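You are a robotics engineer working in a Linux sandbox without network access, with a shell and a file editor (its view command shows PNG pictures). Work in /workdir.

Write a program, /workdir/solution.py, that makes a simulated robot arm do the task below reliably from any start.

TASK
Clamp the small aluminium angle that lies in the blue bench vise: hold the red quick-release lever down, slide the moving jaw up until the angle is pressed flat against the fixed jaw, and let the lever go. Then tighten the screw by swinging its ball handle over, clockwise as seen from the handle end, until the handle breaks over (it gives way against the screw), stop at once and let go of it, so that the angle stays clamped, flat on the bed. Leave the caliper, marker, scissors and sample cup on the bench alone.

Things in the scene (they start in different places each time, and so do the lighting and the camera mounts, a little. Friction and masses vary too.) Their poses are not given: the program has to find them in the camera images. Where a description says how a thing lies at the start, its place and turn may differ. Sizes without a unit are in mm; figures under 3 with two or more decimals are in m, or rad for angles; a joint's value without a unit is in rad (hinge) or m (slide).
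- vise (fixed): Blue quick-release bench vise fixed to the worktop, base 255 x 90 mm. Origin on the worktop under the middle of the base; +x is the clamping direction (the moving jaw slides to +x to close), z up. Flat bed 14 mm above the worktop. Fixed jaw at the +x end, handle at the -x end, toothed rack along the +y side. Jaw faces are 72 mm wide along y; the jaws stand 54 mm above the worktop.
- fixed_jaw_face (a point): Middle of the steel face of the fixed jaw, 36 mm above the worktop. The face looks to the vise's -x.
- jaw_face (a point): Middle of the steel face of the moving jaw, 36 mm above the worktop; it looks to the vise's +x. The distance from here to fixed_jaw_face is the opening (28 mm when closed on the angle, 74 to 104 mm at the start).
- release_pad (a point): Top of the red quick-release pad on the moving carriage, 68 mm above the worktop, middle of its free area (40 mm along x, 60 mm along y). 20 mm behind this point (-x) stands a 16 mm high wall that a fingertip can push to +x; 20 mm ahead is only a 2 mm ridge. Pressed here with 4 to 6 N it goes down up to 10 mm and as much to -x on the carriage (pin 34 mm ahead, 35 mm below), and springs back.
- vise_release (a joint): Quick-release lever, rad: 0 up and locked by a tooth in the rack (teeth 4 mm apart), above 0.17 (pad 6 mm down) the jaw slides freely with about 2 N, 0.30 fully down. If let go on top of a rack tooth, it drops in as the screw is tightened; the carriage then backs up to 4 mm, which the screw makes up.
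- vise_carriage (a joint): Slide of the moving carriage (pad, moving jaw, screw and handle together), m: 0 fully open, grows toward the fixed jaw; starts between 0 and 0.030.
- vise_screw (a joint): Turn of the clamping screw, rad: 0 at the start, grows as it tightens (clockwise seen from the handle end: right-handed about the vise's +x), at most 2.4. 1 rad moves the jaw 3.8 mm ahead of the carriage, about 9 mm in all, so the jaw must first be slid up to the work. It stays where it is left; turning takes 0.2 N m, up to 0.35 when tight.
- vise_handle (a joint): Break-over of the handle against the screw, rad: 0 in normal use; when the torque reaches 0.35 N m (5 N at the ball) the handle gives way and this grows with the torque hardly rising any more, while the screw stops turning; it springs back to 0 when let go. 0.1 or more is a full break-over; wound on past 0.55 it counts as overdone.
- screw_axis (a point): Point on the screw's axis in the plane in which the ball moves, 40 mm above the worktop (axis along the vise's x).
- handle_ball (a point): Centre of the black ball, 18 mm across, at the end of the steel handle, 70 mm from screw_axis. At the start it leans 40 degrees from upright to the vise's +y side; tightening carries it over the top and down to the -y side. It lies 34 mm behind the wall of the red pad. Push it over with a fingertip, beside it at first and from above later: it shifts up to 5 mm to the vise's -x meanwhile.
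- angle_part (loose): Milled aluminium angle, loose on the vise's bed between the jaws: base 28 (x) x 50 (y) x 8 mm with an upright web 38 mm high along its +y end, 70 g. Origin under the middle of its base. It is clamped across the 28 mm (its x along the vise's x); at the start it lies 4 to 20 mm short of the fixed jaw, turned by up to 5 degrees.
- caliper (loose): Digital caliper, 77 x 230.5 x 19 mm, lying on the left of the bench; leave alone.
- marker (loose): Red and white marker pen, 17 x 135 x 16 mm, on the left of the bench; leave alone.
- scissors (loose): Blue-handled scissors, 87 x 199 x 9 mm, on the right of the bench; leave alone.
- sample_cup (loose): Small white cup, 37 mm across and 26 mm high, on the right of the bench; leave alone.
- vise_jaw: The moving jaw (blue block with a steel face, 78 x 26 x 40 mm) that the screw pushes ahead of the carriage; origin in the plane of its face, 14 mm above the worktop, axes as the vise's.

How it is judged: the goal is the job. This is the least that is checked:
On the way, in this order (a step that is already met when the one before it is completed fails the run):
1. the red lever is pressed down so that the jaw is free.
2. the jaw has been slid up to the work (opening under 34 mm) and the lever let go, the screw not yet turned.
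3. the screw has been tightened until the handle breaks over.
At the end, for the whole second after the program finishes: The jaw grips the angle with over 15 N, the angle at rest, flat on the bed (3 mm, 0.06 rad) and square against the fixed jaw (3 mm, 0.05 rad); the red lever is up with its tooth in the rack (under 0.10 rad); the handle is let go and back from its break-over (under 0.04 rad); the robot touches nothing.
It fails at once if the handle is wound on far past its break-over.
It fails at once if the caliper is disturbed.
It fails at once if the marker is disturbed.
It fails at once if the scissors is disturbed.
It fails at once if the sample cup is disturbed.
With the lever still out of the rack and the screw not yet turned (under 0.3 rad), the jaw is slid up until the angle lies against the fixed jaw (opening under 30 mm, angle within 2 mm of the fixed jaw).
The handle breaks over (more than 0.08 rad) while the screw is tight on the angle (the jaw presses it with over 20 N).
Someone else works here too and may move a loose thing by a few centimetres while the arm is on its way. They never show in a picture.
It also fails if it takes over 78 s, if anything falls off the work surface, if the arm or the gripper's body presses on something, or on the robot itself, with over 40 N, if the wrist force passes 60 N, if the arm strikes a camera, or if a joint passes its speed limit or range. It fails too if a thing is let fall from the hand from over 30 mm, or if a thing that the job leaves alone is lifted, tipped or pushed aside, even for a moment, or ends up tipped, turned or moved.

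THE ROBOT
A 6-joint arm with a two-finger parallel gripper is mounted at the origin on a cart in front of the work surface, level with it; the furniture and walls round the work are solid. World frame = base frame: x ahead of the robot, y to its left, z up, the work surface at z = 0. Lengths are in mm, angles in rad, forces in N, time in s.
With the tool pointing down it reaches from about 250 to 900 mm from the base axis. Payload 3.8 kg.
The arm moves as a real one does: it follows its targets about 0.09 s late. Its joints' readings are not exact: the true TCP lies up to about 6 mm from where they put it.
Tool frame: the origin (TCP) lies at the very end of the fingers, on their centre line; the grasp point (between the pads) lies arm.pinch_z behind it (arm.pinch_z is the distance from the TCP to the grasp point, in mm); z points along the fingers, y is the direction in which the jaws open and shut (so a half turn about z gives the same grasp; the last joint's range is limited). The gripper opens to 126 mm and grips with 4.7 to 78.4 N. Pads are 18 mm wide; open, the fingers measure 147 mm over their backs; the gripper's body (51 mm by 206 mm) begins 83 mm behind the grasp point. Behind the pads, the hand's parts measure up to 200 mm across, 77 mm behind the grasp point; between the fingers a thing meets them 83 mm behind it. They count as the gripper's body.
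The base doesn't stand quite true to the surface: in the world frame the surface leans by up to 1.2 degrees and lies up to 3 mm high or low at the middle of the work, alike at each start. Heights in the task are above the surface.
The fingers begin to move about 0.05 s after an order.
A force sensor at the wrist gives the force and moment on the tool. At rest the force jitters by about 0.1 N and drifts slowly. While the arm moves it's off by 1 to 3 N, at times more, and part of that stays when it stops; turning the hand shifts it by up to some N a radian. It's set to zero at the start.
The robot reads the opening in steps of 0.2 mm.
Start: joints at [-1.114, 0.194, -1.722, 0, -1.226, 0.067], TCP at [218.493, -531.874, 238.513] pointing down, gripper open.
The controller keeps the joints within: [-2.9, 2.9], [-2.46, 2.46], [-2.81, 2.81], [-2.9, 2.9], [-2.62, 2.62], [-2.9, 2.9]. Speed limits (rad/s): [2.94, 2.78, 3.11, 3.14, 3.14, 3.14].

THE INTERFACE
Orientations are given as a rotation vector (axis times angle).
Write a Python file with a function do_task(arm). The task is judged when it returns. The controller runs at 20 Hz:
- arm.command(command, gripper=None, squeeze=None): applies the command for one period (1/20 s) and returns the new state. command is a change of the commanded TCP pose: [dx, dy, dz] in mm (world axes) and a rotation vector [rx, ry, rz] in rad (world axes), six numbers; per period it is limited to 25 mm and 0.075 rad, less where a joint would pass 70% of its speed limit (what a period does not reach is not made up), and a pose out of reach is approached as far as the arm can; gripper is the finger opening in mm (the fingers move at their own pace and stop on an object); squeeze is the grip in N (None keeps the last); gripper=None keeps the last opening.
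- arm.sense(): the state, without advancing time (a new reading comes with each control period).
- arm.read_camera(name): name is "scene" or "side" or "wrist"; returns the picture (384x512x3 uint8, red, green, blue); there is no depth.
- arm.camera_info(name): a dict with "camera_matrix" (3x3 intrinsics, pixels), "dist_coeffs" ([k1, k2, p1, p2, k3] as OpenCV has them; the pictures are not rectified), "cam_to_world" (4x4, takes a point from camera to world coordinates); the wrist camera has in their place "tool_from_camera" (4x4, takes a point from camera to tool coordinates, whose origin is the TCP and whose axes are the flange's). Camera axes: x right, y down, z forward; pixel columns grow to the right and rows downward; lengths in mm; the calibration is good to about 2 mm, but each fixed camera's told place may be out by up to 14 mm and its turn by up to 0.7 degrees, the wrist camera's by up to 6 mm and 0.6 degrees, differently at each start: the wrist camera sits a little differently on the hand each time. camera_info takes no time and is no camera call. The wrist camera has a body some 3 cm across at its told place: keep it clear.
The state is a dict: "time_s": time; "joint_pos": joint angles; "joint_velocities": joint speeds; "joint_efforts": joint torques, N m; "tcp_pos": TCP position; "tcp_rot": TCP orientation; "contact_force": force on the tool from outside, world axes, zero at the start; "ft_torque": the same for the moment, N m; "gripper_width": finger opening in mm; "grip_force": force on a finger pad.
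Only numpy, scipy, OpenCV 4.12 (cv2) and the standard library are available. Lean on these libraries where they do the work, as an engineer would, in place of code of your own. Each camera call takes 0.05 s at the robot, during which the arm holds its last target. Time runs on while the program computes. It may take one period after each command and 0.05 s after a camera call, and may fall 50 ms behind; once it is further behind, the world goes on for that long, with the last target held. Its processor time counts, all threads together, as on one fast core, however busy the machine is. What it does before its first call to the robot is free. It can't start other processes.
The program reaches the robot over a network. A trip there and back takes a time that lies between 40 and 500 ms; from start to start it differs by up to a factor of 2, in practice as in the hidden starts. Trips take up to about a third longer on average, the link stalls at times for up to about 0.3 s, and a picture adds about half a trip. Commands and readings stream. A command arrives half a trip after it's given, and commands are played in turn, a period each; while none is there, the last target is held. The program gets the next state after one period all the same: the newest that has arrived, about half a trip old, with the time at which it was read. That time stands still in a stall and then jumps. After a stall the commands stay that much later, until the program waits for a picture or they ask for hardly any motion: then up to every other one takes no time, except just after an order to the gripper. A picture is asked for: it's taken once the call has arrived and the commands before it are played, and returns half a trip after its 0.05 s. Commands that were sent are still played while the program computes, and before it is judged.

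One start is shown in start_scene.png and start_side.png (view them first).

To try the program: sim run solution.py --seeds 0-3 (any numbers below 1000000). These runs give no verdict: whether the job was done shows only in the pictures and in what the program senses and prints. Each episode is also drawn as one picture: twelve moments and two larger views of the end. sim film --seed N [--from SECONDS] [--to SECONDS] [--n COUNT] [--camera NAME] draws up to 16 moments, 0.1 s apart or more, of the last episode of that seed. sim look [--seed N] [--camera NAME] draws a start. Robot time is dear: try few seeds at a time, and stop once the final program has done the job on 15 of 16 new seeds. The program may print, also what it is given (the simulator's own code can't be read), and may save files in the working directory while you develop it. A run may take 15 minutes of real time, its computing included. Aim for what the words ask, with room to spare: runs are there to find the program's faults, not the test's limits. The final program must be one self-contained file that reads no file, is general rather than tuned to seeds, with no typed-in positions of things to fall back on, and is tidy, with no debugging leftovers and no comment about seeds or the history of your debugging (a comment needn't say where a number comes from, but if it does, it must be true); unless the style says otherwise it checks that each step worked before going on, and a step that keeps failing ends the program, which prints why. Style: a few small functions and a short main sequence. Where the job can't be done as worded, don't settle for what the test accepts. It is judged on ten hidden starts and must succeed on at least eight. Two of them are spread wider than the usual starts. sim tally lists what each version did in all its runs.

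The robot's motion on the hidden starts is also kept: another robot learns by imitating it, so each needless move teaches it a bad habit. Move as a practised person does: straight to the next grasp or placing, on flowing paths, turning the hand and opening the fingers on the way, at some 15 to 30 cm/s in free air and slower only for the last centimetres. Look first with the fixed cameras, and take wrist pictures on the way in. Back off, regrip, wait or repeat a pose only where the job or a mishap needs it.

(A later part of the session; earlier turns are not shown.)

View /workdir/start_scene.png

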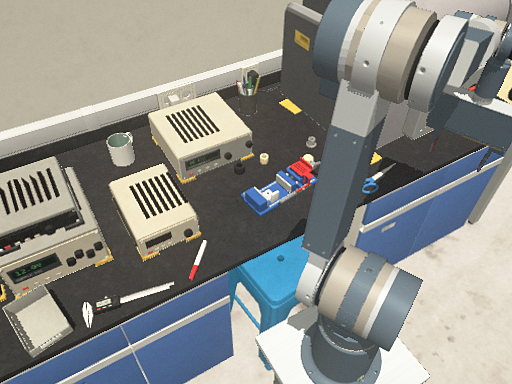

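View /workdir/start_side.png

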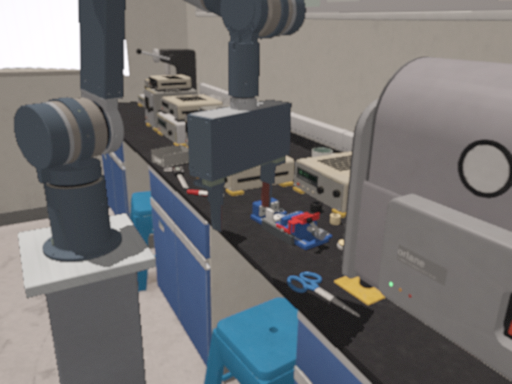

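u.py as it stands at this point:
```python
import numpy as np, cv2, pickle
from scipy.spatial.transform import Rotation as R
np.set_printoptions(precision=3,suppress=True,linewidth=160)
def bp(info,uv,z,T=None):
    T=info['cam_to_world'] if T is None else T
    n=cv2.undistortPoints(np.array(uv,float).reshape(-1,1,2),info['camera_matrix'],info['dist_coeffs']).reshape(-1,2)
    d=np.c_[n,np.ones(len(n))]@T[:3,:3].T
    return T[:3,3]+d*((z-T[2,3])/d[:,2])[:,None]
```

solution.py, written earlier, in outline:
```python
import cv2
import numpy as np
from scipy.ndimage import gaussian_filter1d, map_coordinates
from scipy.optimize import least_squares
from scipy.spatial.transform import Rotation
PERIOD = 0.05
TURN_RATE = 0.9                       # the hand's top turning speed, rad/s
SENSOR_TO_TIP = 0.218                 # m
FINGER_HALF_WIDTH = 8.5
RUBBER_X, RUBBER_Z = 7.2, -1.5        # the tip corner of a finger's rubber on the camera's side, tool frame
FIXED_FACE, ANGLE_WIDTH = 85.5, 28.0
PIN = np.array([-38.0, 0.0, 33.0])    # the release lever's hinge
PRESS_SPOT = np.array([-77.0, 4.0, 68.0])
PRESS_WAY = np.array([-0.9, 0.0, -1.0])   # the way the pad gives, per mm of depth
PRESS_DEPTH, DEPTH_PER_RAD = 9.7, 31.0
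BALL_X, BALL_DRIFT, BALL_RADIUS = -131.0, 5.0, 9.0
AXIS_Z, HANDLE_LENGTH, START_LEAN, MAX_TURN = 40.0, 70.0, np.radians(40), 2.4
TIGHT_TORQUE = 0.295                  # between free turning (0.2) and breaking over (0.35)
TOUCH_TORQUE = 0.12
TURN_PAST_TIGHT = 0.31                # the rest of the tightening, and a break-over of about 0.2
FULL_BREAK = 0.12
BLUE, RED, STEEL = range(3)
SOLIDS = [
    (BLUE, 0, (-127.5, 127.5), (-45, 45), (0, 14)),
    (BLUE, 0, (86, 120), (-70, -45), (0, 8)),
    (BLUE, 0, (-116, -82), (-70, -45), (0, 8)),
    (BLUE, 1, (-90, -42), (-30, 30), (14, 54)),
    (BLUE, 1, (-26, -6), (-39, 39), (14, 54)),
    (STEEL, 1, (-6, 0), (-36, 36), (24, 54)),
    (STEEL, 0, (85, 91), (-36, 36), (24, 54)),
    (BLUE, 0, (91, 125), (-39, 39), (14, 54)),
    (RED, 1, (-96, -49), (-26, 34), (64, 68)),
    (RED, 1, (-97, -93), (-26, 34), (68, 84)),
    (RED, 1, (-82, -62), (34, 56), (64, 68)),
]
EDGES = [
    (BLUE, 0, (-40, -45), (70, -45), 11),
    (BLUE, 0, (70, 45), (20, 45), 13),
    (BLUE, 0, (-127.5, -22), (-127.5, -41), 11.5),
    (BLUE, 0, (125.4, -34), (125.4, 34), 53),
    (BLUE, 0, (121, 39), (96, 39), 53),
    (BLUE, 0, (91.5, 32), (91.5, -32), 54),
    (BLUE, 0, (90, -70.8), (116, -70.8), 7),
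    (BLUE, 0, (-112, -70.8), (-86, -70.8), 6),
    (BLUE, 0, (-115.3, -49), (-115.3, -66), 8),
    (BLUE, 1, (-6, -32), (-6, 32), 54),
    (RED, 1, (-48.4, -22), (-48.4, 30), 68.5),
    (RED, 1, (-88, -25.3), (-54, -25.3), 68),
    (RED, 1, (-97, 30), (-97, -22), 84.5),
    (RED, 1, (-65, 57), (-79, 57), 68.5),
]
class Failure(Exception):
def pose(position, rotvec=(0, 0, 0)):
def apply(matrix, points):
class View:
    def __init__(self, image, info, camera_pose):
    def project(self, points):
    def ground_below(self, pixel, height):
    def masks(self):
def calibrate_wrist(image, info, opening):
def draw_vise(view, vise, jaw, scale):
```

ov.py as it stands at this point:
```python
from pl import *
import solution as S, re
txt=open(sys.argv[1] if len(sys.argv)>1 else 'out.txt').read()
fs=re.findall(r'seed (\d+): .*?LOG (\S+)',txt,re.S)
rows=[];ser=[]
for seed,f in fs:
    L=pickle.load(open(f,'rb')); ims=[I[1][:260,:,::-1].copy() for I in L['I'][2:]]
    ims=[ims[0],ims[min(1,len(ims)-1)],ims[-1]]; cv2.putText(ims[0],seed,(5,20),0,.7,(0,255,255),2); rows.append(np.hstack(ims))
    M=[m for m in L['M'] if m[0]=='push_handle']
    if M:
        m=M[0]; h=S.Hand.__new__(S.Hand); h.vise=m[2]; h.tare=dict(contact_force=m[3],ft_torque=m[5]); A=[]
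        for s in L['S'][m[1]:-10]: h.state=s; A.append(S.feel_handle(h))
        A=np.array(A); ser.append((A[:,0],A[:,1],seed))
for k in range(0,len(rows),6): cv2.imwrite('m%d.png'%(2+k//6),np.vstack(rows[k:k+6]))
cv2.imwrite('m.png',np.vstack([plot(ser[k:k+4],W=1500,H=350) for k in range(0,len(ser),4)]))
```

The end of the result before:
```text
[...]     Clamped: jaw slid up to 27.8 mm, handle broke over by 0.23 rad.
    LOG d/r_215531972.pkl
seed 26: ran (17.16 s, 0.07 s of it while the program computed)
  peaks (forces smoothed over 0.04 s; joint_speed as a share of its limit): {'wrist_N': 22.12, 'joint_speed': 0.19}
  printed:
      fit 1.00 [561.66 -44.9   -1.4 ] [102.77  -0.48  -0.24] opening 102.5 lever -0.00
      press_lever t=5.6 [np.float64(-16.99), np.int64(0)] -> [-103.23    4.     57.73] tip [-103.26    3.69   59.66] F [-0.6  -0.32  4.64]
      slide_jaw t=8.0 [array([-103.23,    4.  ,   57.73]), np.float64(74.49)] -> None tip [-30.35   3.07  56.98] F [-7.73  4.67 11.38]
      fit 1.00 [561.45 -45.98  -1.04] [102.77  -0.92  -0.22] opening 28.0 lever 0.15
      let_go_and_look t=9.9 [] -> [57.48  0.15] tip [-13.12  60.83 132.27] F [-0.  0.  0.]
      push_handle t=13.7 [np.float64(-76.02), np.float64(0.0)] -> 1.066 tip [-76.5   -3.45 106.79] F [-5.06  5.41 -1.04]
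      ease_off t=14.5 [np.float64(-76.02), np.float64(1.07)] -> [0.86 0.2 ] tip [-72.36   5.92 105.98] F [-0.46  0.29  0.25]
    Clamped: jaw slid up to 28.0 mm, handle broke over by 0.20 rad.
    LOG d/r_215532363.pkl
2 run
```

```bash
cd /workdir; sim run solution.py --seeds 1000-1007 | tee f1.txt | grep -v -e drawn -e printed
```

```text
seed 1000: ran (15.39 s, 0.11 s of it while the program computed)
  peaks (forces smoothed over 0.04 s; joint_speed as a share of its limit): {'wrist_N': 27.67, 'joint_speed': 0.18}
    Clamped: jaw slid up to 28.1 mm, handle broke over by 0.22 rad.
seed 1001: ran (16.41 s, 0.08 s of it while the program computed)
  peaks (forces smoothed over 0.04 s; joint_speed as a share of its limit): {'wrist_N': 20.84, 'joint_speed': 0.19}
    Clamped: jaw slid up to 28.1 mm, handle broke over by 0.22 rad.
seed 1002: ran (16.07 s, 0.07 s of it while the program computed)
  peaks (forces smoothed over 0.04 s; joint_speed as a share of its limit): {'wrist_N': 22.05, 'joint_speed': 0.18}
    Clamped: jaw slid up to 28.2 mm, handle broke over by 0.18 rad.
seed 1003: ran (15.38 s, 0.09 s of it while the program computed)
  peaks (forces smoothed over 0.04 s; joint_speed as a share of its limit): {'wrist_N': 16.62, 'joint_speed': 0.18}
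    Clamped: jaw slid up to 28.0 mm, handle broke over by 0.20 rad.
seed 1004: ran (15.31 s, 0.18 s of it while the program computed)
  peaks (forces smoothed over 0.04 s; joint_speed as a share of its limit): {'wrist_N': 16.83, 'joint_speed': 0.18}
    Clamped: jaw slid up to 27.9 mm, handle broke over by 0.20 rad.
seed 1005: ran (15.48 s, 0.09 s of it while the program computed)
  peaks (forces smoothed over 0.04 s; joint_speed as a share of its limit): {'wrist_N': 17.42, 'joint_speed': 0.19}
    Clamped: jaw slid up to 28.0 mm, handle broke over by 0.22 rad.
seed 1006: ran (16.25 s, 0.1 s of it while the program computed)
  peaks (forces smoothed over 0.04 s; joint_speed as a share of its limit): {'wrist_N': 21.09, 'joint_speed': 0.19}
    Clamped: jaw slid up to 28.0 mm, handle broke over by 0.22 rad.
seed 1007: ran (15.72 s, 0.11 s of it while the program computed)
  peaks (forces smoothed over 0.04 s; joint_speed as a share of its limit): {'wrist_N': 24.0, 'joint_speed': 0.2}
    Clamped: jaw slid up to 28.1 mm, handle broke over by 0.21 rad.
8 run
```

```bash
cd /workdir; sim run solution.py --seeds 1008-1015 | tee f2.txt | grep -v -e drawn -e printed; python3 - <<'E'
import re,cv2,numpy as np
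for n,f in ((2,'f1.txt'),(3,'f2.txt')):
    r=[]
    for s,p in re.findall(r'seed (\d+) drawn, picture: (\S+)',open(f).read()):
        im=cv2.imread(p)[675:]; a=np.hstack([im[40:330,:600],im[130:420,750:1100]]); cv2.putText(a,s,(5,20),0,.7,(0,255,255),2); r.append(a)
    cv2.imwrite(f'm{n}.png',np.vstack([np.hstack(r[k:k+2]) for k in range(0,8,2)]))
E
sim film --seed 1015 --from 3.5 --to 15.5 --n 16 --camera wrist
```

View /workdir/m2.png

View /workdir/m3.png

```text
seed 1008: ran (15.78 s, 0.11 s of it while the program computed)
  peaks (forces smoothed over 0.04 s; joint_speed as a share of its limit): {'wrist_N': 19.35, 'joint_speed': 0.19}
    Clamped: jaw slid up to 28.0 mm, handle broke over by 0.19 rad.
seed 1009: ran (15.92 s, 0.07 s of it while the program computed)
  peaks (forces smoothed over 0.04 s; joint_speed as a share of its limit): {'wrist_N': 30.1, 'joint_speed': 0.2}
    Clamped: jaw slid up to 28.2 mm, handle broke over by 0.22 rad.
seed 1010: ran (16.08 s, 0.09 s of it while the program computed)
  peaks (forces smoothed over 0.04 s; joint_speed as a share of its limit): {'wrist_N': 24.81, 'joint_speed': 0.2}
    Clamped: jaw slid up to 28.0 mm, handle broke over by 0.17 rad.
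seed 1011: ran (15.64 s, 0.11 s of it while the program computed)
  peaks (forces smoothed over 0.04 s; joint_speed as a share of its limit): {'wrist_N': 23.26, 'joint_speed': 0.18}
    Clamped: jaw slid up to 28.0 mm, handle broke over by 0.19 rad.
seed 1012: ran (16.3 s, 0.19 s of it while the program computed)
  peaks (forces smoothed over 0.04 s; joint_speed as a share of its limit): {'wrist_N': 24.14, 'joint_speed': 0.21}
    Clamped: jaw slid up to 27.9 mm, handle broke over by 0.21 rad.
seed 1013: ran (15.48 s, 0.12 s of it while the program computed)
  peaks (forces smoothed over 0.04 s; joint_speed as a share of its limit): {'wrist_N': 18.68, 'joint_speed': 0.16}
    Clamped: jaw slid up to 28.2 mm, handle broke over by 0.21 rad.
seed 1014: ran (15.45 s, 0.09 s of it while the program computed)
  peaks (forces smoothed over 0.04 s; joint_speed as a share of its limit): {'wrist_N': 17.37, 'joint_speed': 0.18}
    Clamped: jaw slid up to 28.1 mm, handle broke over by 0.18 rad.
seed 1015: ran (17.06 s, 0.08 s of it while the program computed)
  peaks (forces smoothed over 0.04 s; joint_speed as a share of its limit): {'wrist_N': 23.37, 'joint_speed': 0.19}
    Clamped: jaw slid up to 28.0 mm, handle broke over by 0.22 rad.
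8 run
picture: /workdir/pics/part_0_1015.png
```

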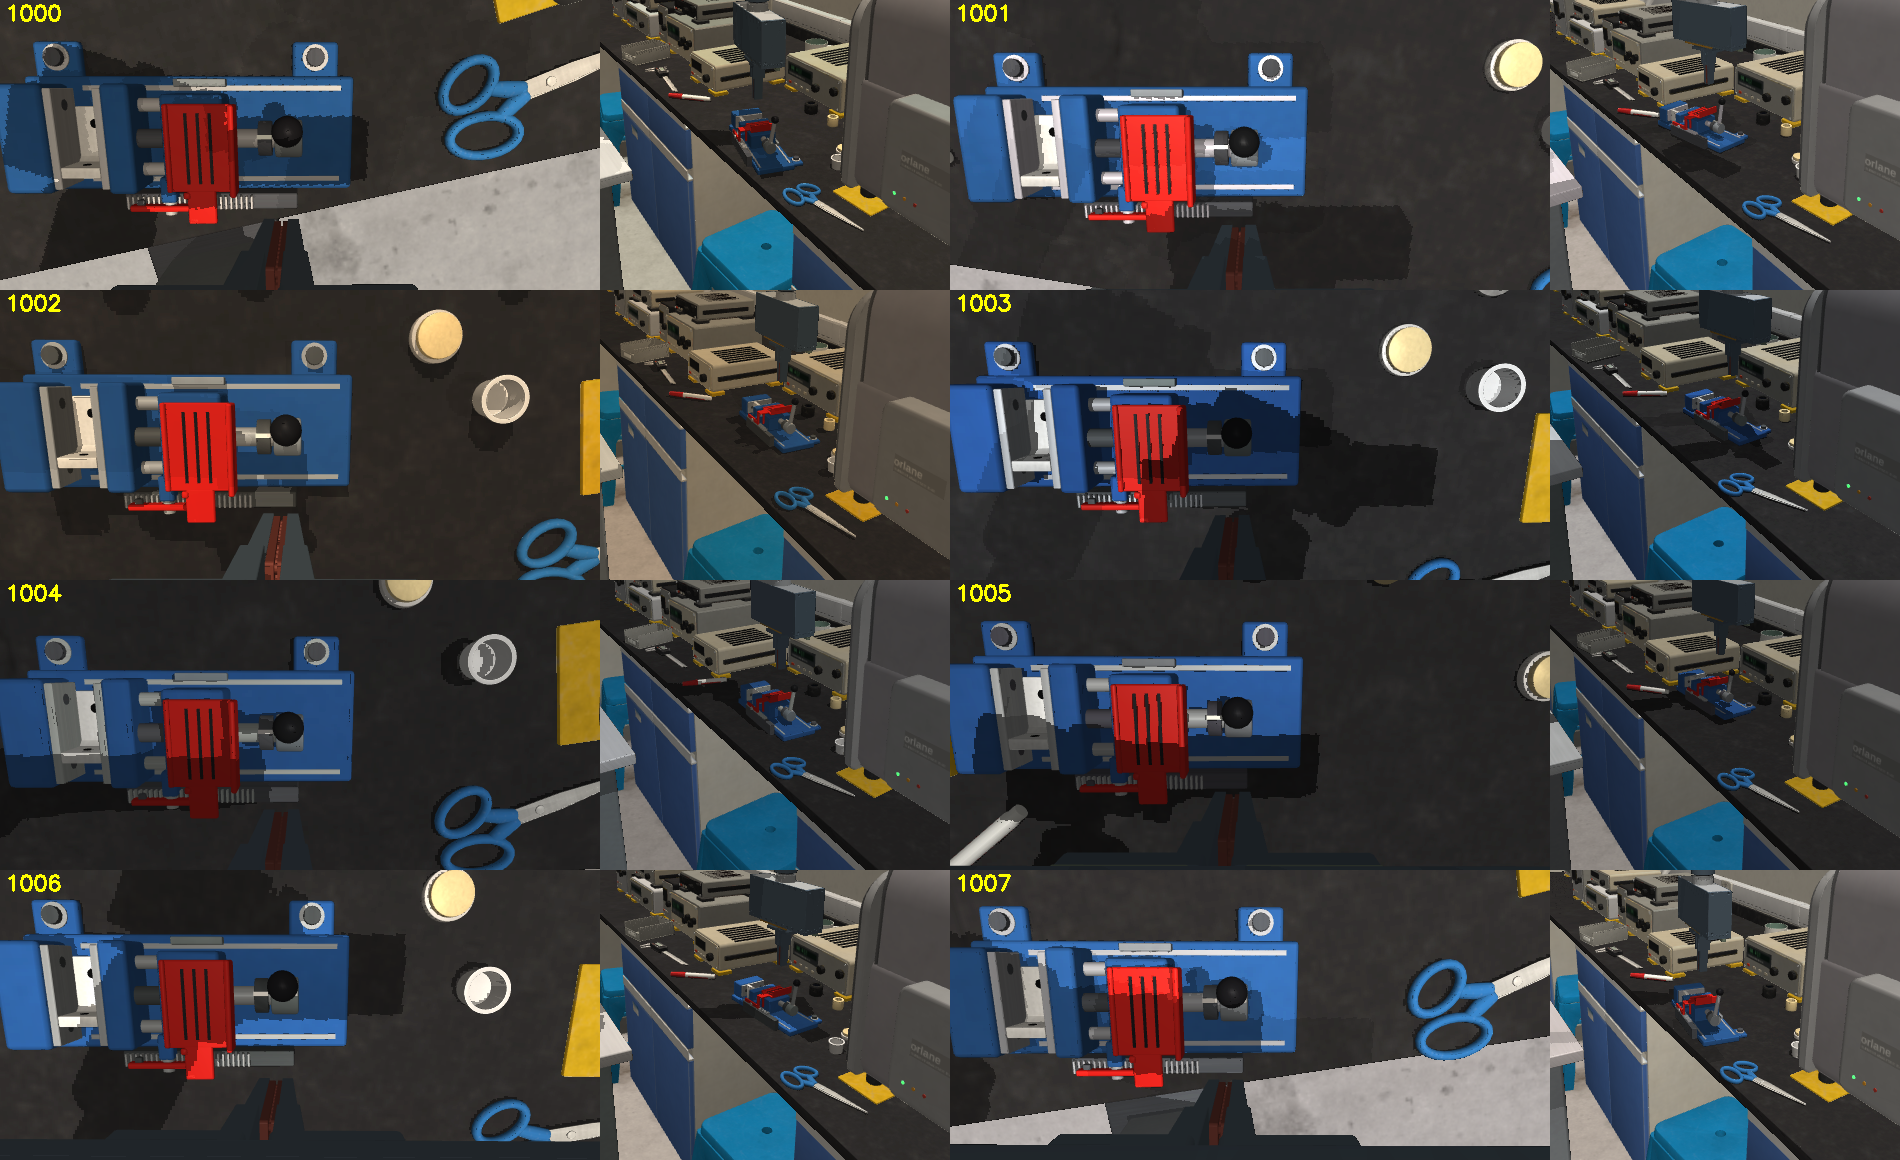

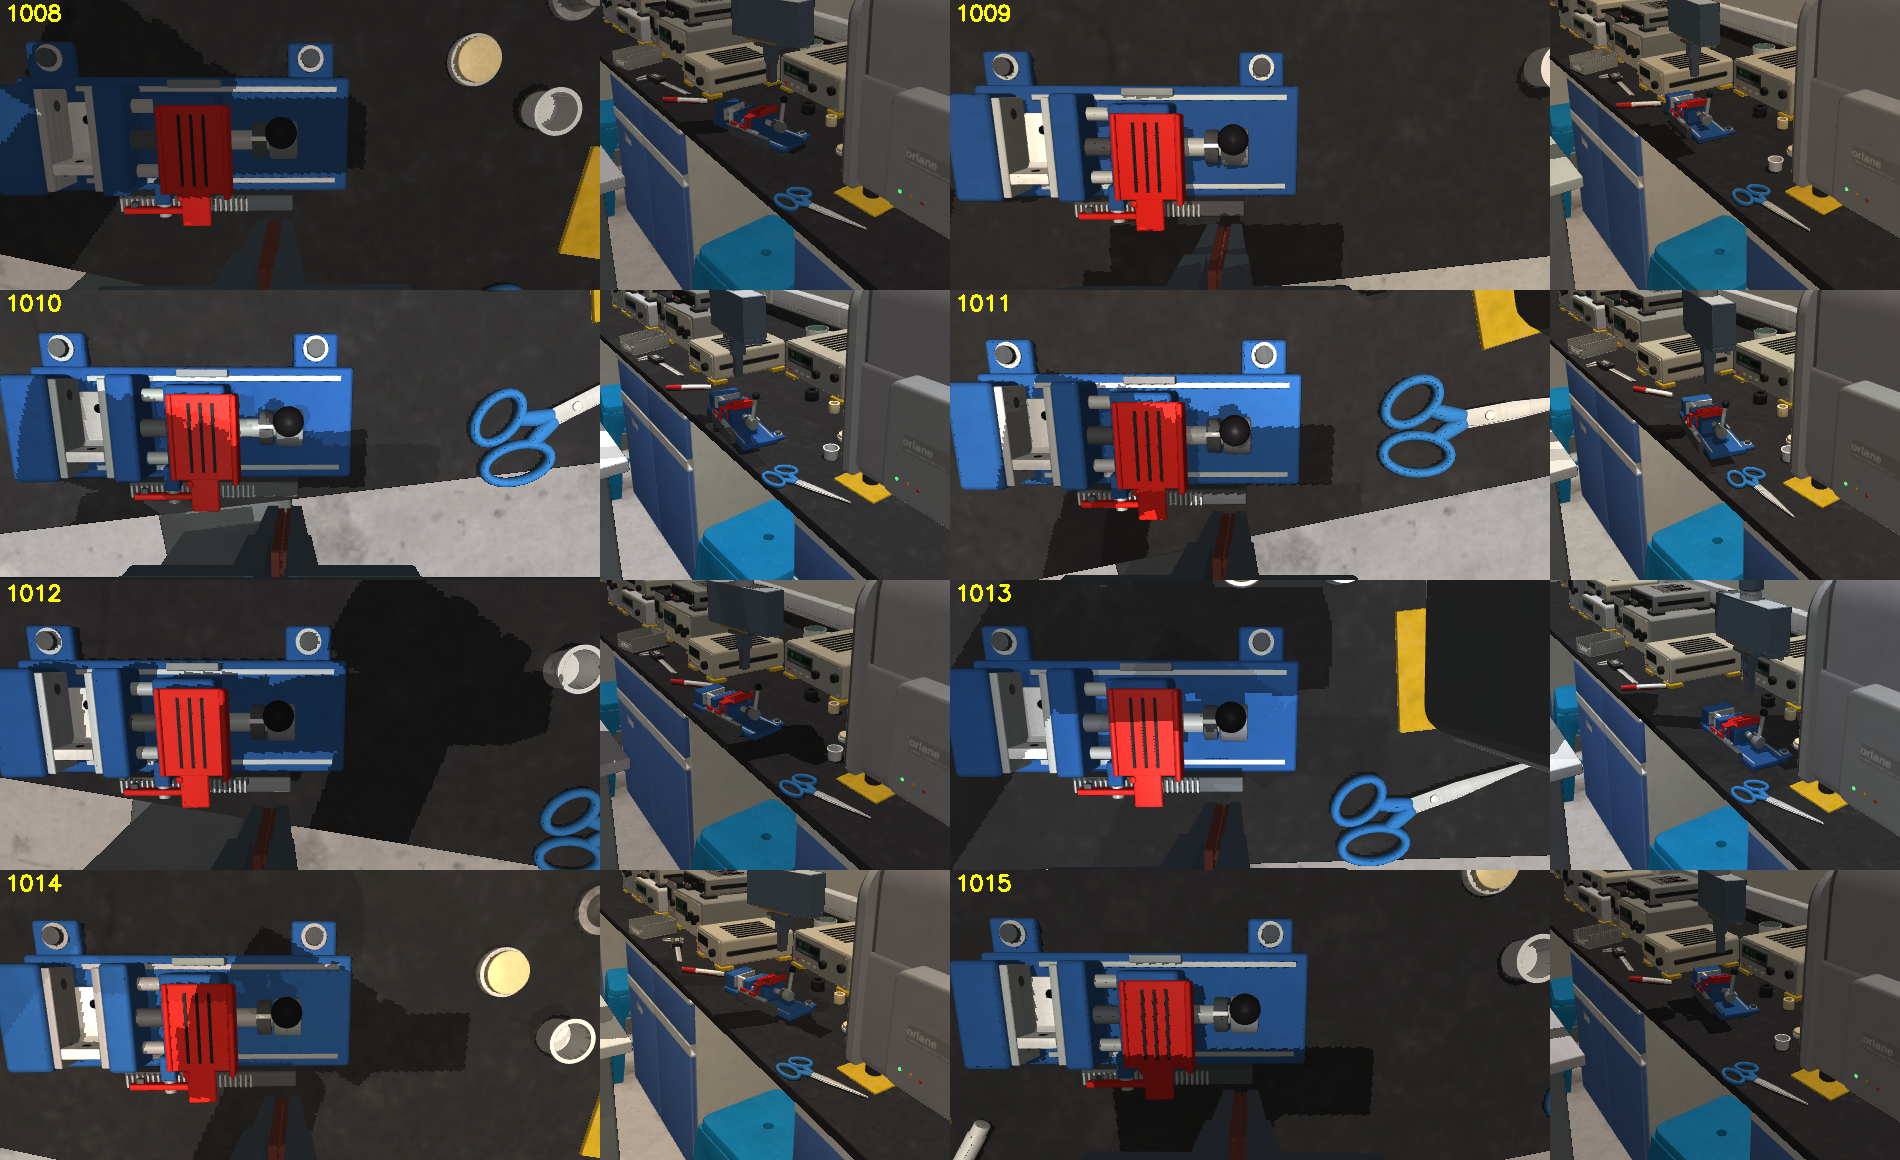

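```bash
cd /workdir; cat > t4.py <<'E'
from u import *
import solution as S, re
base=list(S.EDGES)
for seed,f in re.findall(r'seed (\d+): .*?LOG (\S+)',open('all.txt').read(),re.S):
    L=pickle.load(open(f,'rb')); n,im,info,s,*_=L['I'][-1]; m=L['M'][-1]
    v=S.View(im,info,S.pose(s['tcp_pos'],s['tcp_rot'])@m[4])
    S.EDGES=[e for e in base if not(e[0]==S.BLUE and e[1])]
    _,W,c,lev=S.fit_vise(v,m[2],54.5,0.0,np.array([3,3,2,.003,.003,.01,.5]))
    S.EDGES=[e for e in base if e[0]==S.BLUE]+[base[11]]
    _,W,j,_=S.fit_vise(v,W,57.5,0.0,np.array([1,1,1,.003,.003,.01,.001]))
    print(seed,'lever %.3f carriage back %.1f opening %.1f'%(lev,57.5-c,85.5-j))
E
python3 t4.py; sim tally | tail -15; grep -n -i -e seed -e "open(" solution.py; awk 'length>120' solution.py; wc -l solution.py
```

View /workdir/pics/part_0_1015.png

```text
3 lever 0.132 carriage back -2.0 opening 27.8
4 lever 0.110 carriage back -0.9 opening 28.0
5 lever 0.117 carriage back -1.1 opening 28.1
6 lever 0.110 carriage back -1.0 opening 27.9
10 lever 0.128 carriage back -1.8 opening 27.6
11 lever 0.095 carriage back -0.1 opening 28.0
14 lever 0.123 carriage back -1.6 opening 27.8
20 lever 0.131 carriage back -2.3 opening 27.7
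14 lever 0.114 carriage back -1.3 opening 27.7
26 lever 0.121 carriage back -1.5 opening 27.8
version 1, p0.py: 1 runs, on seeds 0; peak wrist force 0 N, highest fall 0 mm, largest shift of a thing to be left alone 0 mm
version 2, p1.py: 1 runs, on seeds 0; peak wrist force 1 N, highest fall 0 mm, largest shift of a thing to be left alone 0 mm
version 3, dev.py: 1 runs, on seeds 1; peak wrist force 26 N, highest fall 0 mm, largest shift of a thing to be left alone 0 mm
version 4, dev.py: 1 runs, on seeds 2; peak wrist force 18 N, highest fall 0 mm, largest shift of a thing to be left alone 0 mm
version 5, dev.py: 2 runs, on seeds 3-4; peak wrist force 23 N, highest fall 0 mm, largest shift of a thing to be left alone 0 mm
version 6, dev.py: 6 runs, on seeds 5-6,10-11,14,20; peak wrist force 29 N, highest fall 0 mm, largest shift of a thing to be left alone 0 mm
version 7, dev_fault.py: 1 runs, on seeds 46; peak wrist force 23 N, highest fall 0 mm, largest shift of a thing to be left alone 0 mm
version 8, dev.py: 2 runs, on seeds 14,26; peak wrist force 22 N, highest fall 0 mm, largest shift of a thing to be left alone 0 mm
version 9, solution.py as it stands: 16 runs, on seeds 1000-1015; peak wrist force 30 N, highest fall 0 mm, largest shift of a thing to be left alone 0 mm
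459 solution.py
```

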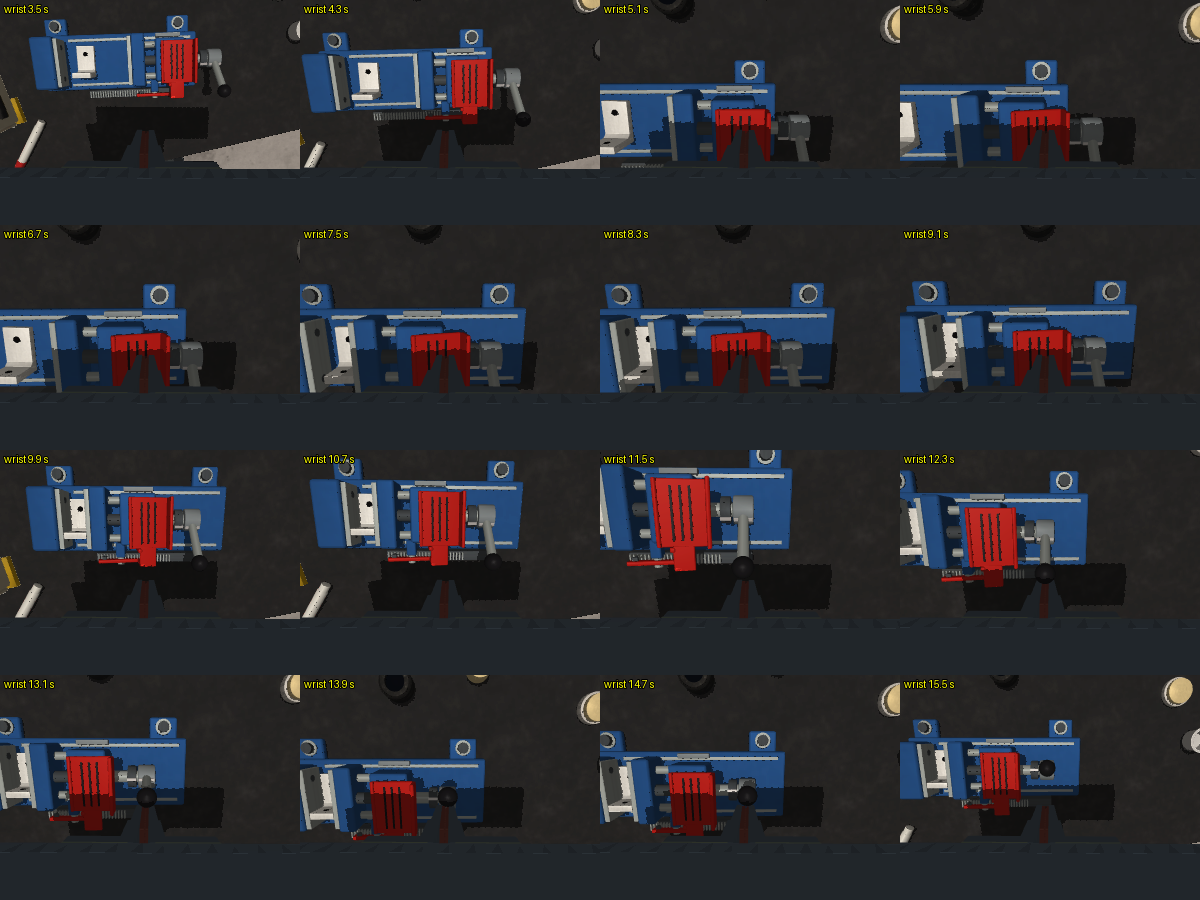

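```bash
cd /workdir; cat > t5.py <<'E'
from u import *
import solution as S, re
from scipy.ndimage import map_coordinates as mc
base=list(S.EDGES); rows=[]
for seed,f in re.findall(r'seed (\d+): .*?LOG (\S+)',open('all.txt').read(),re.S):
    L=pickle.load(open(f,'rb')); m=L['M'][-1]; out=[]; ims=[]
    for k in (2,3,-1):
        n,im,info,s,*_=L['I'][k]; v=S.View(im,info,S.pose(s['tcp_pos'],s['tcp_rot'])@m[4])
        S.EDGES=base
        if k==2: r=max((S.fit_vise(v,L['M'][0][2],j,0,np.array([3,3,2,.003,.003,.01,.001])) for j in range(-18,14,6)),key=lambda r:r[0]); W,j=r[1:3]
        else:
            S.EDGES=[e for e in base if e[0]==S.BLUE]+[base[11]]; _,W,j,_=S.fit_vise(v,m[2],57.5,0.0,np.array([3,3,2,.003,.003,.01,.001]))
        def rect(z,y0,y1):
            X,Y=np.meshgrid(j-np.arange(0,145,.25),np.arange(y0,y1,.25)); uv=v.project(S.apply(W,np.c_[X.ravel(),Y.ravel(),np.full(X.size,z)])).reshape(X.shape+(2,)).astype('f4')
            return cv2.remap(im[...,::-1].copy(),uv,None,cv2.INTER_CUBIC)
        a=np.vstack([rect(68,-5,15),rect(33,42,70)])
        for x in (38,72): cv2.line(a,(x*4,0),(x*4,400),(0,255,0))
        ims.append(a)
    rows.append(np.hstack(ims))
cv2.imwrite('m.png',np.vstack(rows[2:9]))
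E
python3 t5.py
```

View /workdir/m.png

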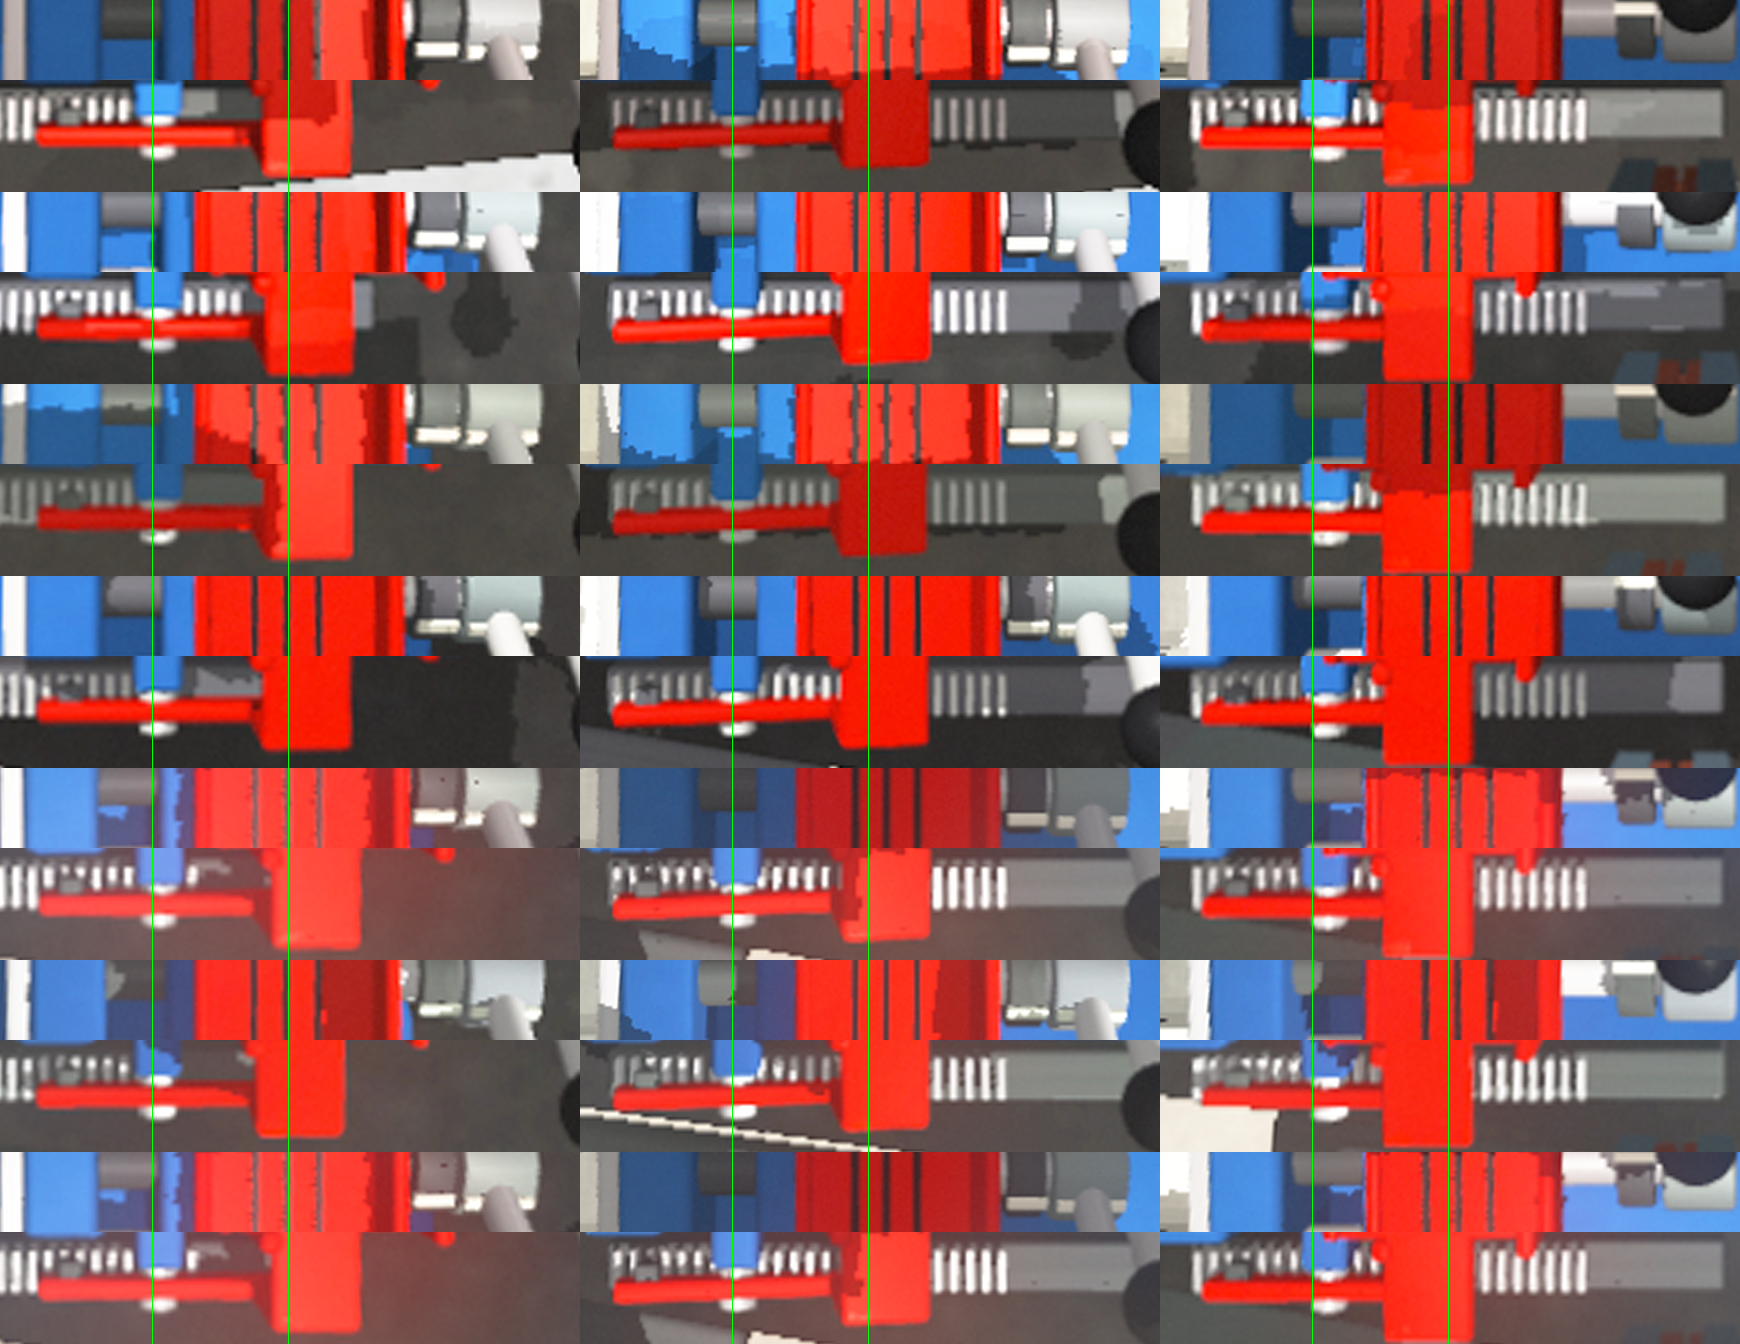

